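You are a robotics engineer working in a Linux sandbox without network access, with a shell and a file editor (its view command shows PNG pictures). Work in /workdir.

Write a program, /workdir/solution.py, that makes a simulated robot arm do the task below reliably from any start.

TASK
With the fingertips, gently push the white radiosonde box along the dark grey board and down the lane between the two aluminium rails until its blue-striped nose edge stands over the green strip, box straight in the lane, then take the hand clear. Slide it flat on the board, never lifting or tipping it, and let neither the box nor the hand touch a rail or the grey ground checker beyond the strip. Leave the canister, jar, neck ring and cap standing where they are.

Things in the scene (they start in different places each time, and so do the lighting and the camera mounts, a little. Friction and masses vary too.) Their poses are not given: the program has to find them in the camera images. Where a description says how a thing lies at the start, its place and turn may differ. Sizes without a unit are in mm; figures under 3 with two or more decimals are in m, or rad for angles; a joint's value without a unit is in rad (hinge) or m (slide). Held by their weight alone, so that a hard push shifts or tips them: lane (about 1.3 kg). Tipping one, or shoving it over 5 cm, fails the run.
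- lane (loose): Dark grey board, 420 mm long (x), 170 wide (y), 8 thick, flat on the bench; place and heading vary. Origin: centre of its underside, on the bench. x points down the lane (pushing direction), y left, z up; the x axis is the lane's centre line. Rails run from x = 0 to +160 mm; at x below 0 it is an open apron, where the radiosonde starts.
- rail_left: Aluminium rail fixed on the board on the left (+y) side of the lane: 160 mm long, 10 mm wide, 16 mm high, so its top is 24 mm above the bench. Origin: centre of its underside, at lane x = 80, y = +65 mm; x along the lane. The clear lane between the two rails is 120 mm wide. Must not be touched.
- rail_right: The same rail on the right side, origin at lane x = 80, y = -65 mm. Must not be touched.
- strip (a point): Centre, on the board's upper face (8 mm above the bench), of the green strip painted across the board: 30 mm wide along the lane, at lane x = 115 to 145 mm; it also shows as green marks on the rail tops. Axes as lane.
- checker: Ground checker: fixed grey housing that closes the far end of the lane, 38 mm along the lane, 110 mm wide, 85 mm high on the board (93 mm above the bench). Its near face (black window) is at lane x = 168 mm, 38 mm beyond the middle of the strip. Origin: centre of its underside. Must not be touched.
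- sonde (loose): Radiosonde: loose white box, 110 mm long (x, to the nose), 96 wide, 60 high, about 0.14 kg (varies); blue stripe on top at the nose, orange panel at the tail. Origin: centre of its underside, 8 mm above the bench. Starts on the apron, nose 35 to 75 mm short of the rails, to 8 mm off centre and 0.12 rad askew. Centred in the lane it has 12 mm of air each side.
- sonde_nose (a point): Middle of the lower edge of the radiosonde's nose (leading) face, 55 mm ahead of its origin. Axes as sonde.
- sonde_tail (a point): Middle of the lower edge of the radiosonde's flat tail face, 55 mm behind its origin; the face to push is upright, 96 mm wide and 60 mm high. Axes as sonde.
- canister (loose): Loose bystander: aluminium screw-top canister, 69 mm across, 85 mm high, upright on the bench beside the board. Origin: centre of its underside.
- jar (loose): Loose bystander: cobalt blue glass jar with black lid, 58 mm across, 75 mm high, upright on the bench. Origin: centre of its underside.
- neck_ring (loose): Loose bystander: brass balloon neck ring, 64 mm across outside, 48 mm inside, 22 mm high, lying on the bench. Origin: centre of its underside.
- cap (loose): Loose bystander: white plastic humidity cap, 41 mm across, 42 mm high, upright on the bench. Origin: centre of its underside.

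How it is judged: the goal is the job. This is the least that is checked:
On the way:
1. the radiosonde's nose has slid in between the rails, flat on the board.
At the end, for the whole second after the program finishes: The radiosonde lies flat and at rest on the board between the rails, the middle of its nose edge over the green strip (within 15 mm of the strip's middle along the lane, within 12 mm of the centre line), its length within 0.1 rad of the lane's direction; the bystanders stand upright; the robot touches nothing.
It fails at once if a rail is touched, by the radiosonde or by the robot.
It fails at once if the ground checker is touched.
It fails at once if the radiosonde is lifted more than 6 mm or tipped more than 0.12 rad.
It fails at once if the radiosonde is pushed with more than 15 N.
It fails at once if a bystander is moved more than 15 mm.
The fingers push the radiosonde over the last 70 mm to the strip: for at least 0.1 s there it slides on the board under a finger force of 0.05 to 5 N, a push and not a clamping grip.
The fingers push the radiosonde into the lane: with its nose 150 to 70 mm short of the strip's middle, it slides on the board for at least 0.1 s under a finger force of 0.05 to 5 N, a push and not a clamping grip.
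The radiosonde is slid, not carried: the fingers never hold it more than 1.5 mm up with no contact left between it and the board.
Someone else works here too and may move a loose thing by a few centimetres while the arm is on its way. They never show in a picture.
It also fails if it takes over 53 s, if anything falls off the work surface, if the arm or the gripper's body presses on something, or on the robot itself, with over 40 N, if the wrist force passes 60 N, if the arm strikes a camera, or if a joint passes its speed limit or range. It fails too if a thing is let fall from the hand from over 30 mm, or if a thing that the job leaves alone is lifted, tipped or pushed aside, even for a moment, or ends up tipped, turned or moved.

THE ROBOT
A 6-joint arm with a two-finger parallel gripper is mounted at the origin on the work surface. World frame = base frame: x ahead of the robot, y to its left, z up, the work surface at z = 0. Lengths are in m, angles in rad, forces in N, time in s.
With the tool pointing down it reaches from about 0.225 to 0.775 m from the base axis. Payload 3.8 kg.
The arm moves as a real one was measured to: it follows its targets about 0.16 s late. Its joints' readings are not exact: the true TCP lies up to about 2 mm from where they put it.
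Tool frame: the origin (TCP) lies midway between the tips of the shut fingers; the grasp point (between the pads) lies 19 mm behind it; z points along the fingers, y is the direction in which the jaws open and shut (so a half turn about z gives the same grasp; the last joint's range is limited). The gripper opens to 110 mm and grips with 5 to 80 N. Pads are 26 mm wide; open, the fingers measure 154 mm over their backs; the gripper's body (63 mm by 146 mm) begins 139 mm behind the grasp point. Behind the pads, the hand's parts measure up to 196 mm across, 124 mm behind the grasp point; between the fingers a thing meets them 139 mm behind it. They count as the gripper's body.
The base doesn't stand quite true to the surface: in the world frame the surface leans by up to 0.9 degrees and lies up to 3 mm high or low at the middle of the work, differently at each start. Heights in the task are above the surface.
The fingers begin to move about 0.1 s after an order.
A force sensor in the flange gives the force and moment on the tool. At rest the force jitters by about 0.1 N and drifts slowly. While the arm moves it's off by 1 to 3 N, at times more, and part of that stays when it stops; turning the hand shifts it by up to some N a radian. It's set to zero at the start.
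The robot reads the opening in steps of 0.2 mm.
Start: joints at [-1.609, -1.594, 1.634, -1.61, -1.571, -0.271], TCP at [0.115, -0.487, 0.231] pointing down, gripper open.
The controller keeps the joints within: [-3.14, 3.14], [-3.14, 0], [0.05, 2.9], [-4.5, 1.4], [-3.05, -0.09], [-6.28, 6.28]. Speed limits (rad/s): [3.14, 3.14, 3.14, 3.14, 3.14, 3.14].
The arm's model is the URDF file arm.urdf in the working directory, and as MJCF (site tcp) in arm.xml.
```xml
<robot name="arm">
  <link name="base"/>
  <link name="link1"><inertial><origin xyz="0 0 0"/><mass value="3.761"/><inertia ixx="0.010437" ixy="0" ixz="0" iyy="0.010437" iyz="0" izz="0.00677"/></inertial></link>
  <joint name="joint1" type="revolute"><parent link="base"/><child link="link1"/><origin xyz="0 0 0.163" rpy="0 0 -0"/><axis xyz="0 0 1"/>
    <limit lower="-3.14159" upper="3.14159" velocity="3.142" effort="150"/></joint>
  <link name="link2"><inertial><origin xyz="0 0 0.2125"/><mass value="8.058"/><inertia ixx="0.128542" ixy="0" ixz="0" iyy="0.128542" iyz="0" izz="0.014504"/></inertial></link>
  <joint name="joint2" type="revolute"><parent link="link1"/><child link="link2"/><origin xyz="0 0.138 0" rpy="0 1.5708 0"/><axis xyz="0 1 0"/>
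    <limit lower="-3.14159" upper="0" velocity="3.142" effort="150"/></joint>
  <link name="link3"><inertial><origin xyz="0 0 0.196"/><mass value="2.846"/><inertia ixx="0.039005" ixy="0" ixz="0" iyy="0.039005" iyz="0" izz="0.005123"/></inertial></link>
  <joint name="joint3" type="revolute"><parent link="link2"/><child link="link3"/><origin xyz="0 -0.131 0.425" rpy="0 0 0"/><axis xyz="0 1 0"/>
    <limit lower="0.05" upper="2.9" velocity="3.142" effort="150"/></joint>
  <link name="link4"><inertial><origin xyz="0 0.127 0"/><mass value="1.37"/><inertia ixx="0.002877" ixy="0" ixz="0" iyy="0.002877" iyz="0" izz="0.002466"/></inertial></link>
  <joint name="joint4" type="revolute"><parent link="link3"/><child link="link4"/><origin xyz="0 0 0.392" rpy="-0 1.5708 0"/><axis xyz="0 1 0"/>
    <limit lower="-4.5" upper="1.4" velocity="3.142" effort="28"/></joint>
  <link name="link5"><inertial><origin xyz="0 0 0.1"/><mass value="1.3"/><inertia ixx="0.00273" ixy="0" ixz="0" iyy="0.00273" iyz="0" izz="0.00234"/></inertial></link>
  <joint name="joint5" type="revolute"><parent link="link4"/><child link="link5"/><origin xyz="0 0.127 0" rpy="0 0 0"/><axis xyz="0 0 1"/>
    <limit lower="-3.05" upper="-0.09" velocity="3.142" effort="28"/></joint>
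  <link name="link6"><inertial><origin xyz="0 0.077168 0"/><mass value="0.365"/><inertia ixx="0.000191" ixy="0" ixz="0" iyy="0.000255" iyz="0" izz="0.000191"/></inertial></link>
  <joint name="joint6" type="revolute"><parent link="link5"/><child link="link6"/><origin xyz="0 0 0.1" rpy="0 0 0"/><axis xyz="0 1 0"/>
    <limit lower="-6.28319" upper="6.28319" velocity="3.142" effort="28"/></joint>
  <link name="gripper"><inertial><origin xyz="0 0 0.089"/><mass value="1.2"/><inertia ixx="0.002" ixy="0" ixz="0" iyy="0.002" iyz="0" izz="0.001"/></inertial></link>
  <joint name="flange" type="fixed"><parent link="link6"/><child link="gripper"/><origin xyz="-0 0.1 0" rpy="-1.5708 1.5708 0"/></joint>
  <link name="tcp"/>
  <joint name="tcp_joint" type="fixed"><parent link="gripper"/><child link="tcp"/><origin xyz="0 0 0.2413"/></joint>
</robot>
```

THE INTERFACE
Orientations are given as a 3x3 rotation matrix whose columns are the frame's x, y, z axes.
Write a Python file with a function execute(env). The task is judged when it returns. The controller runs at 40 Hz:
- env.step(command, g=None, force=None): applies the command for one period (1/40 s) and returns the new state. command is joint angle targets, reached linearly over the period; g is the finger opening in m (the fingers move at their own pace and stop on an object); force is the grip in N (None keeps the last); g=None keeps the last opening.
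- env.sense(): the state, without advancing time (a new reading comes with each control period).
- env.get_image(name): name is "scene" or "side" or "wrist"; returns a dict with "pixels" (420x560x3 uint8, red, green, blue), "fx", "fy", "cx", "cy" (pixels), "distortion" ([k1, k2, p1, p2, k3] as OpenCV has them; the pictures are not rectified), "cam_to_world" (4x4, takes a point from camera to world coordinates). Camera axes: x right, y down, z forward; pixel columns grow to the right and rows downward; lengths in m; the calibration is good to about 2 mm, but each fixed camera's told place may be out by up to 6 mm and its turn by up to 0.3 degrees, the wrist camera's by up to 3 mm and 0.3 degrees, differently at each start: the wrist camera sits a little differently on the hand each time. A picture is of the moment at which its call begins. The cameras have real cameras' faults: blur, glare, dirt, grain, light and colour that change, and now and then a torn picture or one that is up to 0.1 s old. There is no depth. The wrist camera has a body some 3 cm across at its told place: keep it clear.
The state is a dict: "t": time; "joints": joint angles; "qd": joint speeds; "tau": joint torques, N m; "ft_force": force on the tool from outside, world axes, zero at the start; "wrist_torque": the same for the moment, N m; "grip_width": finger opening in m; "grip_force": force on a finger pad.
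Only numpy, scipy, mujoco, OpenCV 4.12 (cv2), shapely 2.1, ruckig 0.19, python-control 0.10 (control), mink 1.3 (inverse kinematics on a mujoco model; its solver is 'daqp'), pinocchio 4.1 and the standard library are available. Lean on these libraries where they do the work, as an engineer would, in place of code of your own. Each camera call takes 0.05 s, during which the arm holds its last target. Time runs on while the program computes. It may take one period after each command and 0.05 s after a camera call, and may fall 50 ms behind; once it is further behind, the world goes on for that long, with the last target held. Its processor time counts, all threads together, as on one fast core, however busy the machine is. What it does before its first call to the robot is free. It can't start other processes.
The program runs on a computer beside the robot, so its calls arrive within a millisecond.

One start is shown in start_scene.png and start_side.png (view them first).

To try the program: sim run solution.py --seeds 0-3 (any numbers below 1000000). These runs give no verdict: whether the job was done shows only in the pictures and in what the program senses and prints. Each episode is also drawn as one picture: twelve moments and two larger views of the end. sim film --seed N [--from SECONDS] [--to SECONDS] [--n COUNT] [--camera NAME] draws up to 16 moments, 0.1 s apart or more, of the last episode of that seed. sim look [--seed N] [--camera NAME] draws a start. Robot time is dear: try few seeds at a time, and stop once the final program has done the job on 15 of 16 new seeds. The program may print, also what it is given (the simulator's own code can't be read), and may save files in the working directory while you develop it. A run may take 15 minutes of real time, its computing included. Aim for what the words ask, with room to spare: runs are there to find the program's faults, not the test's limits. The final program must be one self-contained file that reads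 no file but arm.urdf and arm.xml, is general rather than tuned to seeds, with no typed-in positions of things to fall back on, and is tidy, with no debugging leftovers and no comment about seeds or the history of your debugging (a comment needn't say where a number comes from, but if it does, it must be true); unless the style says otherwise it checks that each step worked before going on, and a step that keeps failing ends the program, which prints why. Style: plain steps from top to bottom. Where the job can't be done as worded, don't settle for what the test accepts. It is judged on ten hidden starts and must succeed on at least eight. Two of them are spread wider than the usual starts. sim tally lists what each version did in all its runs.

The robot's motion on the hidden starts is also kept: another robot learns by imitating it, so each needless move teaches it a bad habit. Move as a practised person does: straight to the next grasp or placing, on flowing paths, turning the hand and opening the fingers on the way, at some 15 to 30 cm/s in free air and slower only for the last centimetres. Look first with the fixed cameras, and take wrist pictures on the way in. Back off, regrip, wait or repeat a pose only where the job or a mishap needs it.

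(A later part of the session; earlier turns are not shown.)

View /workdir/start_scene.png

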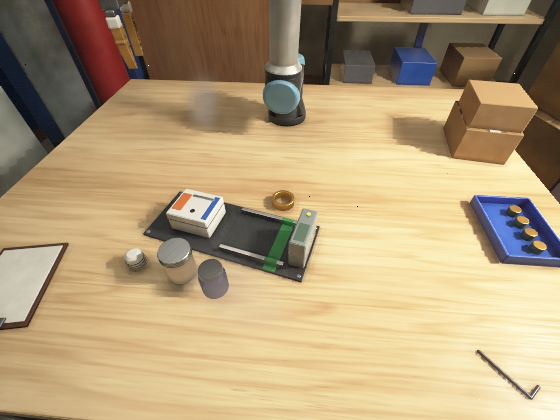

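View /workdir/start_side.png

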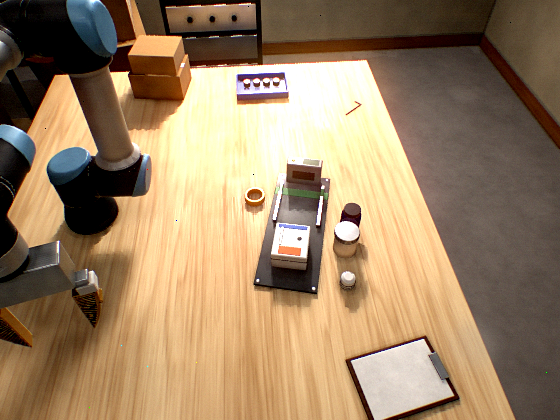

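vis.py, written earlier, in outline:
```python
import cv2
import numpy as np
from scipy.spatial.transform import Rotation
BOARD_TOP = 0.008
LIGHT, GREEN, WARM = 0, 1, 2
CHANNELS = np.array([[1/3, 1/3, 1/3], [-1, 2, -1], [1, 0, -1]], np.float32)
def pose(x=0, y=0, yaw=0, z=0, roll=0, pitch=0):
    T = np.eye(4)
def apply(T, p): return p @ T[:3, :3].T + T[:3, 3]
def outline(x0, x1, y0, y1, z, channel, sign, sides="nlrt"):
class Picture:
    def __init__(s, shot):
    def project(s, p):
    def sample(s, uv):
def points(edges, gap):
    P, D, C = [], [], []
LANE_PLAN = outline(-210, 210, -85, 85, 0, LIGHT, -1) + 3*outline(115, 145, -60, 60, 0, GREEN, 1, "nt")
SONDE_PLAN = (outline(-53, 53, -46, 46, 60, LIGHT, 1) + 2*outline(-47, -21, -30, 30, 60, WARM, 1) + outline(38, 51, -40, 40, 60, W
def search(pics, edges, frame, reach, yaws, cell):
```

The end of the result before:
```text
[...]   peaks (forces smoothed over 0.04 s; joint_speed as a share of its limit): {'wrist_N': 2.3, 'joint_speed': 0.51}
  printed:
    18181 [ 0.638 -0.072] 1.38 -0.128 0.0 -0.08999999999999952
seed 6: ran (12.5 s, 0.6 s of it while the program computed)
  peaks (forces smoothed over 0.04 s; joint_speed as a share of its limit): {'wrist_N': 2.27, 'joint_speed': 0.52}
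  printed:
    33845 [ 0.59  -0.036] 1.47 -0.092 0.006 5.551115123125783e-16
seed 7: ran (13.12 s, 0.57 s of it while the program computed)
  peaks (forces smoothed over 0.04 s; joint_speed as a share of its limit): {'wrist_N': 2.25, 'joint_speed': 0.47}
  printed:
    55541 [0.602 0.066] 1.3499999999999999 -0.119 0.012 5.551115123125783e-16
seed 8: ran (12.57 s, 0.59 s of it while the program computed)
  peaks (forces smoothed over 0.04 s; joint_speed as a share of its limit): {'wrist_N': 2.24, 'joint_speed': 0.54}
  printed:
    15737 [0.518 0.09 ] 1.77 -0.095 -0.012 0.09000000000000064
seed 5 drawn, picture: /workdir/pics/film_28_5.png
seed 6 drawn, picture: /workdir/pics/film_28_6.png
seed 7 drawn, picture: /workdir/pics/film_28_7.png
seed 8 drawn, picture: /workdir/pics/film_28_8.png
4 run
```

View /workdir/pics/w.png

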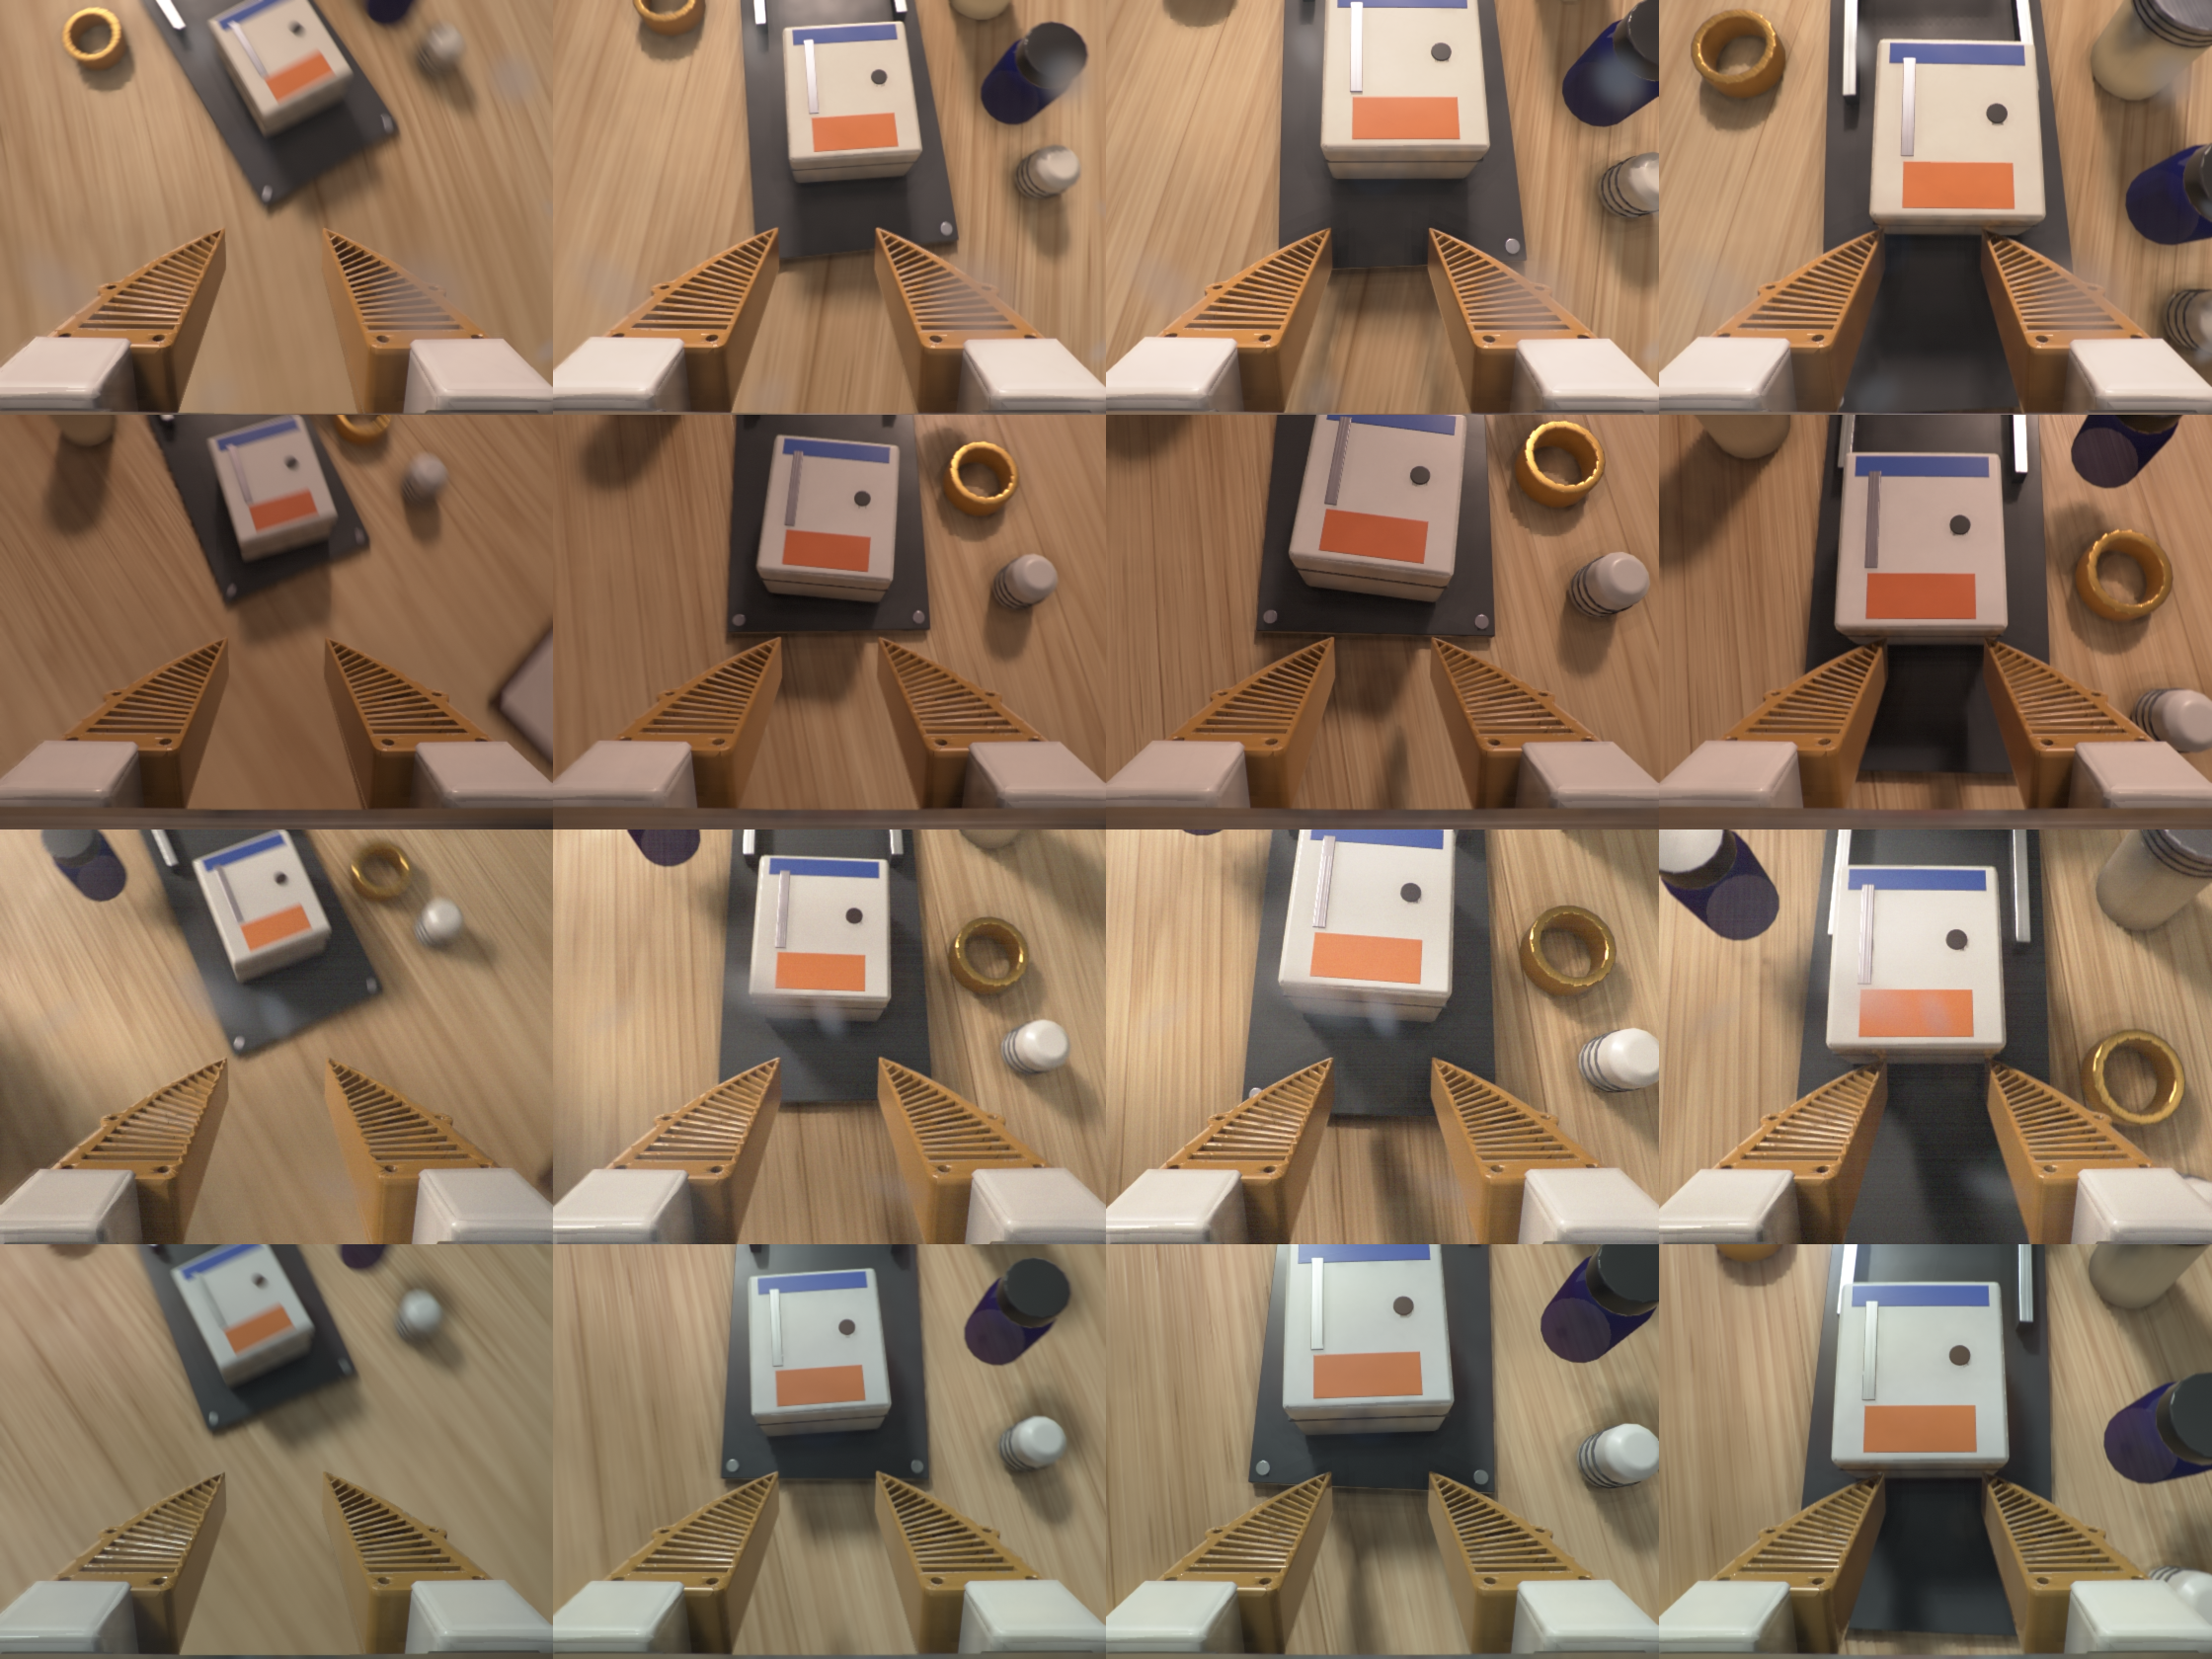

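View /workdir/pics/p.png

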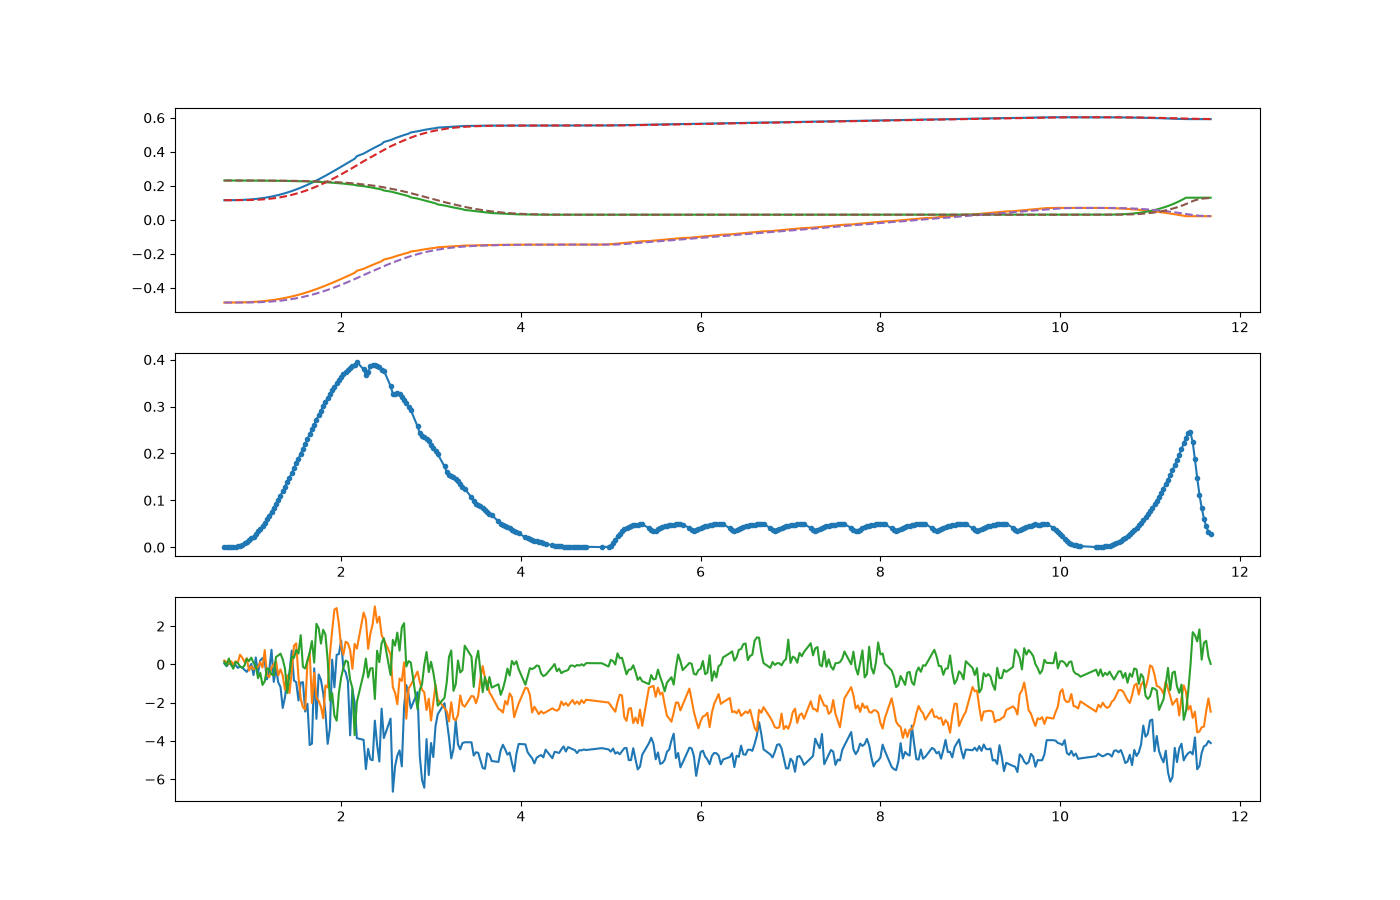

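```bash
cd /workdir; cat >> vis.py <<'E'

FINGER_ROW = 222
def box_corners(x0, x1, half, height):
    return np.array([[x, y, z] for x in (x0, x1) for y in (-half, half) for z in (0, height)]) / 1000
SONDE_BODY = box_corners(-55, 55, 48, 60)
CHECKER_BODY = box_corners(168, 206, 55, 85)
LANE_EDGES = (outline(-210, 210, -85, 85, 0, LIGHT, -1, "lr") + outline(-210, 210, -85, 85, -8, LIGHT, -1, "t")
    + outline(0, 112, 60, 70, 16, LIGHT, 1, "lt") + outline(0, 112, -70, -60, 16, LIGHT, 1, "rt")
    + outline(115, 145, -55, 55, 0, GREEN, 1, "nt")
    + outline(115, 145, 60, 70, 16, GREEN, 1, "nt") + outline(115, 145, -70, -60, 16, GREEN, 1, "nt"))
SONDE_EDGES = (outline(-54, 54, -47, 47, 59, LIGHT, 1, "nlr") + outline(-55, 55, -45, 45, 0, LIGHT, 1, "t")
    + outline(-47, -21, -30, 30, 60, WARM, 1) + outline(38, 51, -40, 40, 60, WARM, -1))

def hidden(pic, uv, body):
    hull = cv2.convexHull(pic.project(body).astype(np.float32))
    return np.array([cv2.pointPolygonTest(hull, p, True) > -4 for p in uv.tolist()])

def fit(pic, lane, sonde, spread, dbg=None):
    (PL, DL, CL), (PS, DS, CS) = points(LANE_EDGES, 0.005), points(SONDE_EDGES, 0.005)
    on_lane = np.arange(len(PL) + len(PS)) < len(PL); C = np.r_[CL, CS]
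    def pixels(p, shift=0):
        L = pose(*p[:6])
        return pic.project(np.vstack([apply(L, PL + shift * DL), apply(L @ pose(*p[6:]), PS + shift * DS)]))
    prior = np.r_[lane, sonde]; p = prior.copy()
    for reach in (14, 7, 4, 3):
        uv = pixels(p)
        d = pixels(p, 0.001) - uv
        normal = np.c_[d[:, 1], -d[:, 0]] / np.linalg.norm(d, axis=1, keepdims=True)
        seen = (uv > 4).all(1) & (uv[:, 0] < 555) & (uv[:, 1] < FINGER_ROW)
        L = pose(*p[:6])
        for body in (apply(L @ pose(*p[6:]), SONDE_BODY), apply(L, CHECKER_BODY)):
            seen[on_lane] &= ~hidden(pic, uv[on_lane], body)
        steps = np.arange(-reach - 1, reach + 2)
        rows = np.arange(len(uv))
        prof = pic.sample(uv[:, None] + steps[:, None] * normal[:, None])[rows, :, C]
        rise = np.gradient(prof, axis=1)
        k = 1 + np.argmax((np.sqrt(np.maximum(rise,0)) * np.exp(-0.5 * (steps / reach) ** 2))[:, 1:-1], axis=1)
        a, b, c = rise[rows, k - 1], rise[rows, k], rise[rows, k + 1]
        found = seen & (b > 0.025) & (b >= a) & (b >= c)
        offset = steps[k] + np.clip(0.5 * (c - a) / np.maximum(2 * b - a - c, 1e-6), -.5, .5)
        J = np.stack([((pixels(p + e) - uv) * normal).sum(1) for e in 1e-5 * np.eye(9)], 1) / 1e-5
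        dp = np.zeros(9)
        for _ in range(5):
            miss = offset - J @ dp
            w = found / (1 + (miss / (reach / 3)) ** 2) ** 2 / 4
            H = J.T @ (J * w[:, None]) + np.diag(spread ** -2.)
            dp = np.linalg.solve(H, J.T @ (w * offset) + (prior - p) / spread ** 2)
        p += dp
    good = found & (abs(miss) < 1.5)
    if dbg is not None: dbg.update(uv=uv, seen=seen, good=good, found=found, mm=miss / np.linalg.norm(d, axis=1), sd=np.sqrt(np.diag(np.linalg.inv(H))))
    return p, [(good[m].sum(), seen[m].sum()) for m in (on_lane, ~on_lane)]
E
cat > t2.py <<'E'
from vis import *
import pickle,glob,time
np.set_printoptions(suppress=True,linewidth=200,precision=1)
E=LANE_EDGES+SONDE_EDGES; eid=np.concatenate([[i]*len(points([e],.005)[0]) for i,e in enumerate(E)]); res=[[] for e in E]; out=[]
for f in sorted(glob.glob('data/r*.pkl')):
    d=pickle.load(open(f,'rb')); L=d['L']; lane=np.r_[L[:2,3],np.arctan2(L[1,0],L[0,0]),.008,0,0]; sonde=np.array(d['S']); print(f,lane*1e3,sonde*1e3)
    for j,(n,t,T,shot) in enumerate([i for i in d['ims'] if i[0]=='wrist']):
        if j<2: continue
        t0=time.time(); pic=Picture(shot); g={}
        s,x,y,a=search([pic],SONDE_PLAN,pose(*lane)@pose(*sonde),(.05,.05),np.arange(-.3,.31,.06),.003); t1=time.time()
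        S=pose(*sonde)@pose(x,y,a); sonde=np.r_[S[:2,3],sonde[2]+a]
        p,q=fit(pic,lane,sonde,np.array([.01,.01,.03,.005,.01,.01,.02,.02,.1]),g); lane,sonde=np.r_[p[:3],.008,0,0],p[6:]
        h=np.linalg.inv(T)@pose(*p[:6])@pose(*p[6:]); hs=np.linalg.inv(pose(*p[:6])@pose(*p[6:]))@T
        print('%.2f %.2f'%(t,s),p*1e3,np.ravel(q),'sd',g['sd'][[0,6,7,8]]*1e3,'hand',hs[:3,3]*1e3,'%.0f %.0fms'%((t1-t0)*1e3,(time.time()-t1)*1e3))
        for i in range(len(E)): res[i]+=list(g['mm'][(eid==i)&g['found']])
        if j in (3,14,19):
            im=cv2.resize(shot['pixels'][:260,100:460,::-1],None,fx=2,fy=2)
            for u,s_,gd in zip(g['uv'],g['seen'],g['good']):
                if s_: cv2.circle(im,(int((u[0]-100)*2+1),int(u[1]*2+1)),2,(0,255,0) if gd else (0,0,255),-1)
            out.append(im)
for e,r in zip(E,res): print(e[0]*1e3,e[1]*1e3,e[2],len(r),np.percentile(r,[25,50,75]).round(2) if r else '')
cv2.imwrite('pics/f.png',np.vstack([np.hstack(out[i:i+3]) for i in range(0,12,3)]))
E
OMP_NUM_THREADS=1 python t2.py
```

View /workdir/pics/f.png

```text
data/r15737.pkl [ 518.   90. 1770.    8.    0.    0.] [-95. -12.  90.]
2.79 0.61 [ 522.5   91.3 1821.7    8.1    0.    -0.5  -86.    -3.3  -23.6] [ 76 136  59 116] sd [ 0.6  1.2  0.8 12.3] hand [-165.7   96.3  148.9] 29 11ms
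3.09 0.77 [ 523.4   91.7 1815.7    6.7    2.3   -1.4  -88.2   -3.2  -33. ] [ 89 107  91 148] sd [2.2 9.  0.8 8.6] hand [-132.1   43.6  108.3] 26 11ms
3.39 0.75 [ 522.4   97.3 1813.3    6.4    1.1   -2.1  -93.9   -2.9  -35. ] [ 92  95  87 148] sd [0.5 1.5 0.8 8.9] hand [-115.8   20.9   70. ] 27 11ms
3.69 0.73 [ 522.3   98.6 1811.9    6.5    1.4   -0.8  -95.1   -3.1  -31.8] [ 80  80 101 148] sd [0.6 1.6 0.8 7.7] hand [-109.4   15.3   43.1] 25 10ms
3.99 0.63 [ 522.6   98.9 1810.6    7.7   -0.8   -4.8  -97.2   -3.   -24.9] [ 64  73  71 110] sd [2.2 9.  0.8 7.5] hand [-104.8   15.    29.1] 24 11ms
4.29 0.63 [ 522.5   98.9 1811.2    7.4   -0.6   -3.2  -97.4   -2.9  -20.5] [ 67  72  59 106] sd [2.2 9.  0.8 9.1] hand [-103.5   15.3   24.2] 27 11ms
4.74 0.63 [ 522.6   99.2 1810.7    7.5    1.5   -2.9  -96.3   -2.9  -26.7] [ 64  71  58 106] sd [2.2 9.  0.8 8.6] hand [-104.8   14.6   23.1] 26 11ms
4.92 0.63 [ 522.5   99.1 1810.7    7.6    0.2   -3.9  -96.8   -2.9  -22.2] [ 66  71  52 106] sd [2.2 9.  0.8 9. ] hand [-104.1   15.    23.2] 26 10ms
5.37 0.71 [ 522.2   99.3 1810.9    7.1    3.    -0.6  -95.8   -2.9  -34.8] [ 71  71  94 130] sd [2.2 8.9 0.7 6.9] hand [-93.1  13.4  23. ] 25 11ms
5.82 0.77 [ 522.    99.2 1810.1    7.1    3.6   -0.7  -95.9   -3.   -32.9] [ 74  80  71 130] sd [0.5 1.4 0.7 6.8] hand [-73.   13.2  23. ] 26 11ms
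6.27 0.77 [ 521.5   99.2 1808.8    7.1    3.2    2.5  -83.6   -4.4  -48.9] [ 79  85  87 130] sd [0.5 1.4 0.7 7.2] hand [-65.7  12.3  22.5] 25 11ms
6.72 0.77 [ 521.4   98.5 1808.9    7.1    3.7    1.5  -66.1   -5.4  -49. ] [ 89  91  86 130] sd [0.4 1.3 0.7 7.3] hand [-62.5  12.4  22.7] 26 11ms
7.17 0.79 [ 520.9   98.3 1809.     7.     3.5    1.7  -44.4   -6.9  -49.5] [ 88  94  81 130] sd [0.4 1.2 0.7 7.1] hand [-64.2  12.5  22.7] 28 11ms
7.62 0.80 [ 520.6   98.  1809.2    6.9    5.1    1.8  -22.5   -8.2  -48.8] [ 99 100  72 130] sd [0.4 1.1 0.7 6.8] hand [-65.9  12.6  22.8] 27 11ms
8.07 0.79 [ 520.1   98.3 1809.2    7.     6.6    0.6   -2.9   -9.2  -48.8] [115 125  69 130] sd [0.3 0.9 0.7 6.8] hand [-65.9  12.5  22.9] 26 12ms
8.52 0.78 [ 519.7   98.9 1810.5    7.9    6.9    1.4   15.8   -9.9  -48. ] [ 88 123  80 130] sd [0.5 1.  0.8 7.1] hand [-65.3  12.4  22. ] 29 12ms
8.97 0.80 [ 519.1   98.9 1810.5    6.8    6.2   -3.5   36.5  -10.9  -35.4] [108 124  56 130] sd [0.4 0.9 0.7 7.4] hand [-65.9  12.8  23.3] 28 12ms
9.67 0.79 [ 519.4   98.  1814.4    8.2    4.7    2.4   62.1  -11.   -28.1] [ 81  97  90 130] sd [0.6 1.2 0.7 6.8] hand [-65.7  12.4  21.7] 26 11ms
11.12 0.78 [ 519.    97.2 1811.3    6.9    3.8   -5.5   64.   -11.3  -23.3] [121 124  78 148] sd [0.4 1.  0.8 9.7] hand [-115.4   13.3  121.5] 27 12ms
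data/r18181.pkl [ 638.  -72. 1380.    8.    0.    0.] [-128.    0.  -90.]
2.81 0.72 [ 636.5  -69.4 1364.1    9.1    1.8   -2.  -125.    -3.7 -109.1] [ 74 116  68 140] sd [ 0.7  1.   0.8 11.1] hand [-168.6   47.   148.3] 31 11ms
3.11 0.77 [ 636.8  -69.5 1361.3    8.2    0.1   -7.  -126.    -3.8 -106.8] [ 94 123  98 148] sd [0.5 0.7 0.8 8.6] hand [-129.8    8.2  108.3] 27 12ms
3.41 0.79 [ 638.5  -69.7 1352.5    6.4   -0.4   -6.9 -125.5   -3.4 -103.9] [ 56  83  96 148] sd [2.  9.  0.8 8.6] hand [-112.4   -8.8   71.2] 28 11ms
3.71 0.78 [ 638.8  -69.6 1352.8    6.1    0.3   -6.8 -125.2   -3.3 -105.4] [ 53  77  86 145] sd [2.  9.  0.7 8. ] hand [-106.   -13.    44.9] 29 12ms
4.01 0.68 [ 639.1  -69.  1352.9    6.2   -1.8   -8.7 -125.8   -3.4 -102.9] [ 56  73  60 120] sd [2.1 9.  0.8 9. ] hand [-103.5  -13.1   31.6] 28 12ms
4.31 0.64 [ 639.1  -68.4 1353.4    6.2   -1.3   -7.2 -127.    -3.5  -98.5] [ 55  71  68 110] sd [2.  9.  0.8 7.9] hand [-102.   -12.3   26.3] 28 11ms
4.76 0.64 [ 639.2  -68.4 1352.4    6.3   -1.5   -6.6 -127.1   -3.5  -98.4] [ 48  71  69 109] sd [2.1 9.  0.8 8.3] hand [-101.7  -12.4   25.2] 28 11ms
4.93 0.64 [ 639.2  -68.4 1352.2    6.    -1.2   -5.2 -127.3   -3.5  -97.7] [ 51  71  69 110] sd [2.1 9.  0.8 8.1] hand [-101.6  -12.4   25.2] 27 11ms
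5.38 0.76 [ 638.9  -67.8 1354.8    5.5    3.1   -6.  -125.6   -3.4 -103. ] [ 62  71  77 135] sd [2.  9.  0.8 8.2] hand [-91.3 -11.4  25.8] 26 12ms
5.83 0.79 [ 638.7  -67.1 1351.9    6.4    2.7   -4.9 -126.4   -3.2  -93.8] [ 46  70  98 132] sd [2.  9.  0.8 7.3] hand [-71.5  -9.3  24.6] 29 12ms
6.28 0.78 [ 638.6  -65.5 1351.3    6.2    4.2   -2.7 -112.1    2.9   18.2] [ 61  77  89 130] sd [0.5 1.3 0.7 7.6] hand [-68.   -7.4  24.3] 29 12ms
6.73 0.81 [ 637.9  -65.9 1355.4    5.9    1.4   -3.7  -94.7    3.6   20.9] [ 60  82  74 130] sd [0.6 1.9 0.8 8.6] hand [-64.9  -7.4  24.7] 29 12ms
7.18 0.81 [ 637.5  -65.7 1352.3    6.2    2.    -0.5  -71.9    3.4   26.1] [ 70  89  84 130] sd [0.4 1.4 0.8 7.6] hand [-67.9  -7.3  23.8] 31 12ms
7.63 0.80 [ 637.   -65.4 1352.3    6.3    1.7   -0.5  -51.9    3.5   23.3] [ 84  97  83 130] sd [0.4 1.3 0.7 7.7] hand [-68.1  -7.4  23.8] 30 14ms
8.08 0.80 [ 636.6  -65.2 1353.3    6.1    1.    -2.4  -31.6    3.5   18.2] [ 94 105  89 130] sd [0.4 1.2 0.7 7.6] hand [-68.5  -7.6  24.1] 32 12ms
8.53 0.81 [ 636.6  -64.1 1355.6    5.9    1.3   -5.4  -14.     3.6   20. ] [107 122  80 130] sd [0.3 1.2 0.6 7.1] hand [-67.1  -7.1  24.5] 28 12ms
8.98 0.81 [ 636.   -63.7 1354.     6.1    2.    -4.7    7.3    3.9   17.6] [130 144  66 130] sd [0.3 0.9 0.6 7.6] hand [-68.6  -7.8  24.2] 28 11ms
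9.43 0.81 [ 636.   -62.7 1354.9    5.8    4.3   -7.3   25.1    4.    19.9] [132 145  81 130] sd [0.3 0.9 0.6 7.3] hand [-67.3  -7.4  24.6] 32 14ms
9.88 0.82 [ 635.6  -63.4 1358.3    6.     2.    -7.3   47.4    4.2   18.6] [ 95 124  70 130] sd [0.4 1.  0.6 7.6] hand [-68.9  -7.4  24.2] 31 13ms
10.43 0.83 [ 635.1  -64.  1358.4    6.2    3.3   -7.6   65.4    4.3   20.9] [ 94 114  93 130] sd [0.4 1.2 0.6 7.2] hand [-68.9  -7.2  23.9] 30 12ms
11.88 0.81 [ 634.6  -64.6 1358.2    6.     2.3   -9.2   66.4    4.    19.8] [134 143 102 148] sd [0.4 0.9 0.7 9. ] hand [-117.4   -7.6  122.8] 29 12ms
data/r33845.pkl [ 590.  -36. 1470.    8.    0.    0.] [-92.   6.   0.]
2.80 0.70 [ 586.   -43.3 1442.2   15.2    0.1   -1.6  -85.8    2.9  -25.9] [ 57 133  69 142] sd [ 0.5  1.1  0.9 11.3] hand [-161.9   49.2  142. ] 25 12ms
3.10 0.77 [ 586.1  -38.6 1443.6   10.     2.2    0.3  -89.8    0.5  -39.2] [ 87 107 104 148] sd [0.4 1.7 0.8 8.8] hand [-126.     9.6  104.5] 26 11ms
3.40 0.78 [ 586.7  -38.4 1441.1   10.2    3.6    0.3  -90.4    0.7  -41.5] [ 78  94  85 148] sd [0.4 1.5 0.8 9.2] hand [-107.4   -7.7   65.8] 25 12ms
3.70 0.75 [ 586.6  -39.5 1442.3   10.2    2.6    1.5  -89.1    0.7  -49.8] [ 68  82  81 148] sd [0.5 1.5 0.8 8.5] hand [-100.4  -13.1   39. ] 24 11ms
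4.00 0.67 [ 586.9  -40.  1439.2   11.7   -1.9   -4.   -90.3    0.1  -40. ] [ 55  72  75 117] sd [1.3 9.  0.8 8.4] hand [-96.  -12.3  24.9] 24 12ms
4.30 0.62 [ 586.6  -40.7 1442.1   11.1    0.7    0.3  -90.     0.7  -30.4] [ 58  70  63 112] sd [1.3 9.  0.8 9.1] hand [-94.8 -11.6  19.7] 27 12ms
4.75 0.63 [ 586.5  -41.3 1442.2   11.     1.5    1.1  -89.4    0.7  -35.1] [ 58  70  72 112] sd [1.3 9.  0.8 8.4] hand [-94.4 -12.   18.8] 28 11ms
4.92 0.63 [ 586.4  -41.9 1441.9   11.     1.2    0.4  -88.6    0.6  -33.7] [ 58  69  63 111] sd [1.3 9.  0.8 9.2] hand [-94.6 -11.9  18.9] 24 12ms
5.38 0.76 [ 587.   -37.4 1440.8   11.1    3.7    1.2  -91.     0.5  -47.1] [ 59  74  93 148] sd [0.4 1.5 0.7 7.4] hand [-84.2 -12.4  18.7] 24 10ms
5.83 0.74 [ 586.2  -39.  1442.5   10.9    2.9    2.9  -87.     1.3  -20.4] [ 62  81  75 130] sd [0.4 1.4 0.8 7.5] hand [-66.9 -10.3  18.7] 26 14ms
6.28 0.68 [ 586.   -39.1 1442.1   11.     4.6    2.9  -68.8    4.4   29.9] [ 75  85  78 130] sd [0.4 1.3 0.8 8.2] hand [-65.5  -9.8  18.6] 29 12ms
6.72 0.74 [ 585.7  -38.9 1440.7   11.2    4.5    3.2  -49.1    4.4   27. ] [ 80  90  87 130] sd [0.3 1.2 0.7 7.4] hand [-65.4 -10.   18.5] 26 12ms
7.17 0.73 [ 585.4  -38.9 1440.    11.3    4.4    1.6  -28.9    4.7   29.5] [ 89  98  84 130] sd [0.3 1.1 0.7 7.4] hand [-65.5  -9.8  18.6] 26 11ms
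7.62 0.73 [ 585.2  -38.3 1440.3   11.1    5.1   -1.1  -12.9    4.8   27.6] [106 114  78 130] sd [0.3 1.  0.7 7.8] hand [-62.1  -9.8  19. ] 26 12ms
8.07 0.72 [ 585.1  -37.4 1441.    11.1    7.8    0.5    9.8    5.3   26.1] [108 132  81 130] sd [0.3 0.9 0.6 7.3] hand [-65.6  -9.9  19. ] 25 11ms
8.53 0.71 [ 584.9  -36.5 1440.7   11.1    9.     1.1   28.9    5.6   25.1] [112 134  74 130] sd [0.3 1.  0.6 7.6] hand [-65.6  -9.9  18.9] 24 12ms
8.97 0.73 [ 584.5  -37.8 1443.1   11.3    8.     3.    50.1    6.1   26.3] [ 97 113  63 130] sd [0.3 1.1 0.6 7.5] hand [-65.5  -9.9  18.7] 25 12ms
9.60 0.73 [ 584.4  -39.1 1447.9   11.5    7.8   -2.3   72.3    6.2   22.7] [ 82 106  74 130] sd [0.4 1.2 0.6 7.5] hand [-65.2  -9.7  18.5] 25 12ms
11.05 0.71 [ 583.3  -38.5 1442.1   10.4    2.9   -0.8   72.8    5.6   28.5] [114 137  80 148] sd [0.4 1.  0.7 9.4] hand [-115.4   -9.9  117.9] 24 12ms
data/r55541.pkl [ 602.   66. 1350.    8.    0.    0.] [-119.   12.    0.]
2.77 0.67 [ 599.6   63.1 1328.6    6.9    0.7    0.4 -116.     4.4   47.5] [ 66 115  46 131] sd [ 0.8  0.9  0.9 13.9] hand [-178.3   50.8  149.7] 25 14ms
3.08 0.76 [ 600.8   59.9 1315.6    8.8   -0.    -3.7 -113.5    5.3   76.3] [ 83 113  76 148] sd [0.6 0.8 0.8 9.3] hand [-131.3   16.4  106.8] 27 12ms
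3.38 0.76 [ 601.1   59.4 1316.1   10.3    1.1   -4.1 -114.8    6.1   70.9] [ 55  82 100 148] sd [2.3 9.  0.7 8.4] hand [-108.    -0.4   66.7] 27 11ms
3.67 0.76 [ 600.8   59.3 1318.5   10.6    1.2   -5.1 -114.8    5.9   67.7] [ 44  76 103 148] sd [2.3 9.  0.7 8.1] hand [-100.    -4.8   40.1] 25 11ms
3.98 0.66 [ 601.4   59.2 1313.3   10.1    2.    -5.7 -114.4    5.8   76.2] [ 54  72  54 120] sd [2.4 9.  0.8 8.8] hand [-97.6  -5.1  26.9] 24 11ms
4.28 0.62 [ 601.4   59.1 1314.5   10.3    1.1   -4.4 -114.5    5.7   75. ] [ 45  71  42 112] sd [ 2.4  9.   0.8 10. ] hand [-96.3  -5.1  21.6] 23 11ms
4.72 0.63 [ 600.9   58.9 1315.4   10.1    0.    -4.7 -115.2    5.4   75.2] [ 51  70  60 112] sd [2.4 9.  0.8 8.4] hand [-95.1  -5.   20.9] 25 11ms
4.90 0.62 [ 601.2   59.1 1313.6    9.8    1.2   -5.1 -113.9    5.5   75. ] [ 53  71  51 112] sd [2.4 9.  0.8 8.5] hand [-96.6  -5.2  21.2] 27 11ms
5.35 0.75 [ 601.4   59.2 1311.6    9.6    2.5   -6.  -112.9    5.7   74.4] [ 57  70  97 148] sd [2.4 8.9 0.7 7.5] hand [-85.3  -6.   21.6] 24 15ms
5.80 0.76 [ 601.7   62.6 1316.4   10.6    0.6   -3.3 -115.9    5.6   62.5] [ 58  72  96 130] sd [0.7 1.6 0.7 7. ] hand [-65.7  -7.1  20. ] 32 13ms
6.25 0.76 [ 602.1   63.9 1317.3   11.     2.5   -2.   -98.     5.1   39.4] [ 61  81  98 130] sd [0.4 1.4 0.7 6.6] hand [-64.8  -7.3  19.4] 32 13ms
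6.70 0.77 [ 601.7   62.8 1315.7   11.     2.3   -1.   -76.8    5.5   41.2] [ 61  85 101 130] sd [0.5 1.3 0.7 6.6] hand [-64.8  -7.3  19.2] 29 12ms
7.15 0.76 [ 601.4   62.6 1317.3   11.2    2.6   -2.   -56.6    6.    39.3] [ 65  89  92 130] sd [0.4 1.2 0.7 6.9] hand [-64.8  -7.3  19.1] 27 13ms
7.60 0.76 [ 601.2   62.6 1317.    11.4    2.6   -1.7  -36.6    6.5   39.7] [ 65  93  86 130] sd [0.4 1.2 0.7 6.9] hand [-64.9  -7.3  18.8] 27 12ms
8.05 0.76 [ 601.    63.4 1313.2   10.7    2.3   -5.3  -18.1    6.8   38.8] [ 82  97  75 130] sd [0.4 1.1 0.7 7.1] hand [-63.9  -7.8  19.7] 26 11ms
8.50 0.76 [ 601.    64.7 1312.6   11.1    3.7   -2.4    2.     7.1   42.1] [104 122  69 130] sd [0.4 0.9 0.7 7.4] hand [-65.3  -7.4  19.1] 25 11ms
8.95 0.76 [ 601.1   65.6 1313.9   11.     3.3   -5.9   21.4    7.7   42.4] [105 120  76 130] sd [0.4 0.9 0.6 6.9] hand [-65.5  -7.3  19.3] 29 13ms
9.40 0.77 [ 600.8   65.5 1313.8   11.     1.2   -7.5   41.7    8.    43. ] [ 84 113  80 130] sd [0.4 0.9 0.6 7. ] hand [-65.8  -7.2  19.2] 31 11ms
9.85 0.77 [ 599.8   64.8 1309.4   11.4    1.3   -5.8   62.5    8.3   49.2] [ 68  96  72 130] sd [0.6 1.7 0.7 8.1] hand [-65.7  -7.1  18.7] 26 13ms
10.22 0.77 [ 599.5   64.  1310.5   11.7    1.3   -5.5   71.4    8.4   46.6] [ 63  91  77 130] sd [0.7 1.6 0.7 7.7] hand [-65.1  -7.1  18.3] 26 12ms
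11.68 0.71 [ 599.7   64.  1311.8   10.5    1.4   -7.    72.4    8.7   43.8] [105 136  91 148] sd [0.4 0.8 0.7 9.5] hand [-114.5   -7.3  118.1] 25 13ms
[-210.   85.    0.] [210.  85.   0.] 0 2517 [-0.2 -0.1  0.1]
[210. -85.   0.] [-210.  -85.    0.] 0 2327 [-0.3 -0.1  0. ]
[-210.  -85.   -8.] [-210.   85.   -8.] 0 75 [-0.1  0.   0.2]
[112.  70.  16.] [ 0. 70. 16.] 0 449 [0.  0.1 0.3]
[ 0. 70. 16.] [ 0. 60. 16.] 0 37 [-0.   0.1  0.2]
[  0. -60.  16.] [  0. -70.  16.] 0 52 [-0.4 -0.1 -0. ]
[  0. -70.  16.] [112. -70.  16.] 0 539 [-0.2 -0.1  0.1]
[145. -55.   0.] [145.  55.   0.] 1 121 [-0.2 -0.   0.1]
[115.  55.   0.] [115. -55.   0.] 1 100 [-0.1  0.   0.1]
[145.  60.  16.] [145.  70.  16.] 1 8 [-0.1  0.3  0.7]
[115.  70.  16.] [115.  60.  16.] 1 13 [0.5 0.5 1. ]
[145. -70.  16.] [145. -60.  16.] 1 9 [0.5 0.6 0.7]
[115. -60.  16.] [115. -70.  16.] 1 29 [-0.1  0.   0.3]
[ 54. -47.  59.] [54. 47. 59.] 0 820 [-0.7 -0.5 -0.3]
[54. 47. 59.] [-54.  47.  59.] 0 1115 [-0.7 -0.4 -0.1]
[-54. -47.  59.] [ 54. -47.  59.] 0 1278 [-0.4 -0.2 -0.1]
[-55.  45.   0.] [-55. -45.   0.] 0 319 [0.1 0.6 1.5]
[-21. -30.  60.] [-21.  30.  60.] 2 145 [0.5 0.9 1.7]
[-21.  30.  60.] [-47.  30.  60.] 2 316 [0.1 0.2 0.6]
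[-47.  30.  60.] [-47. -30.  60.] 2 366 [-1.4 -0.9 -0.3]
[-47. -30.  60.] [-21. -30.  60.] 2 334 [-0.   0.2  0.5]
[51. 40. 60.] [ 51. -40.  60.] 2 878 [-0.2 -0.1  0. ]
[38. 40. 60.] [51. 40. 60.] 2 115 [-0.4 -0.1  0.2]
[ 38. -40.  60.] [38. 40. 60.] 2 999 [-0.   0.1  0.2]
[ 51. -40.  60.] [ 38. -40.  60.] 2 109 [-0.8 -0.6 -0.5]
```

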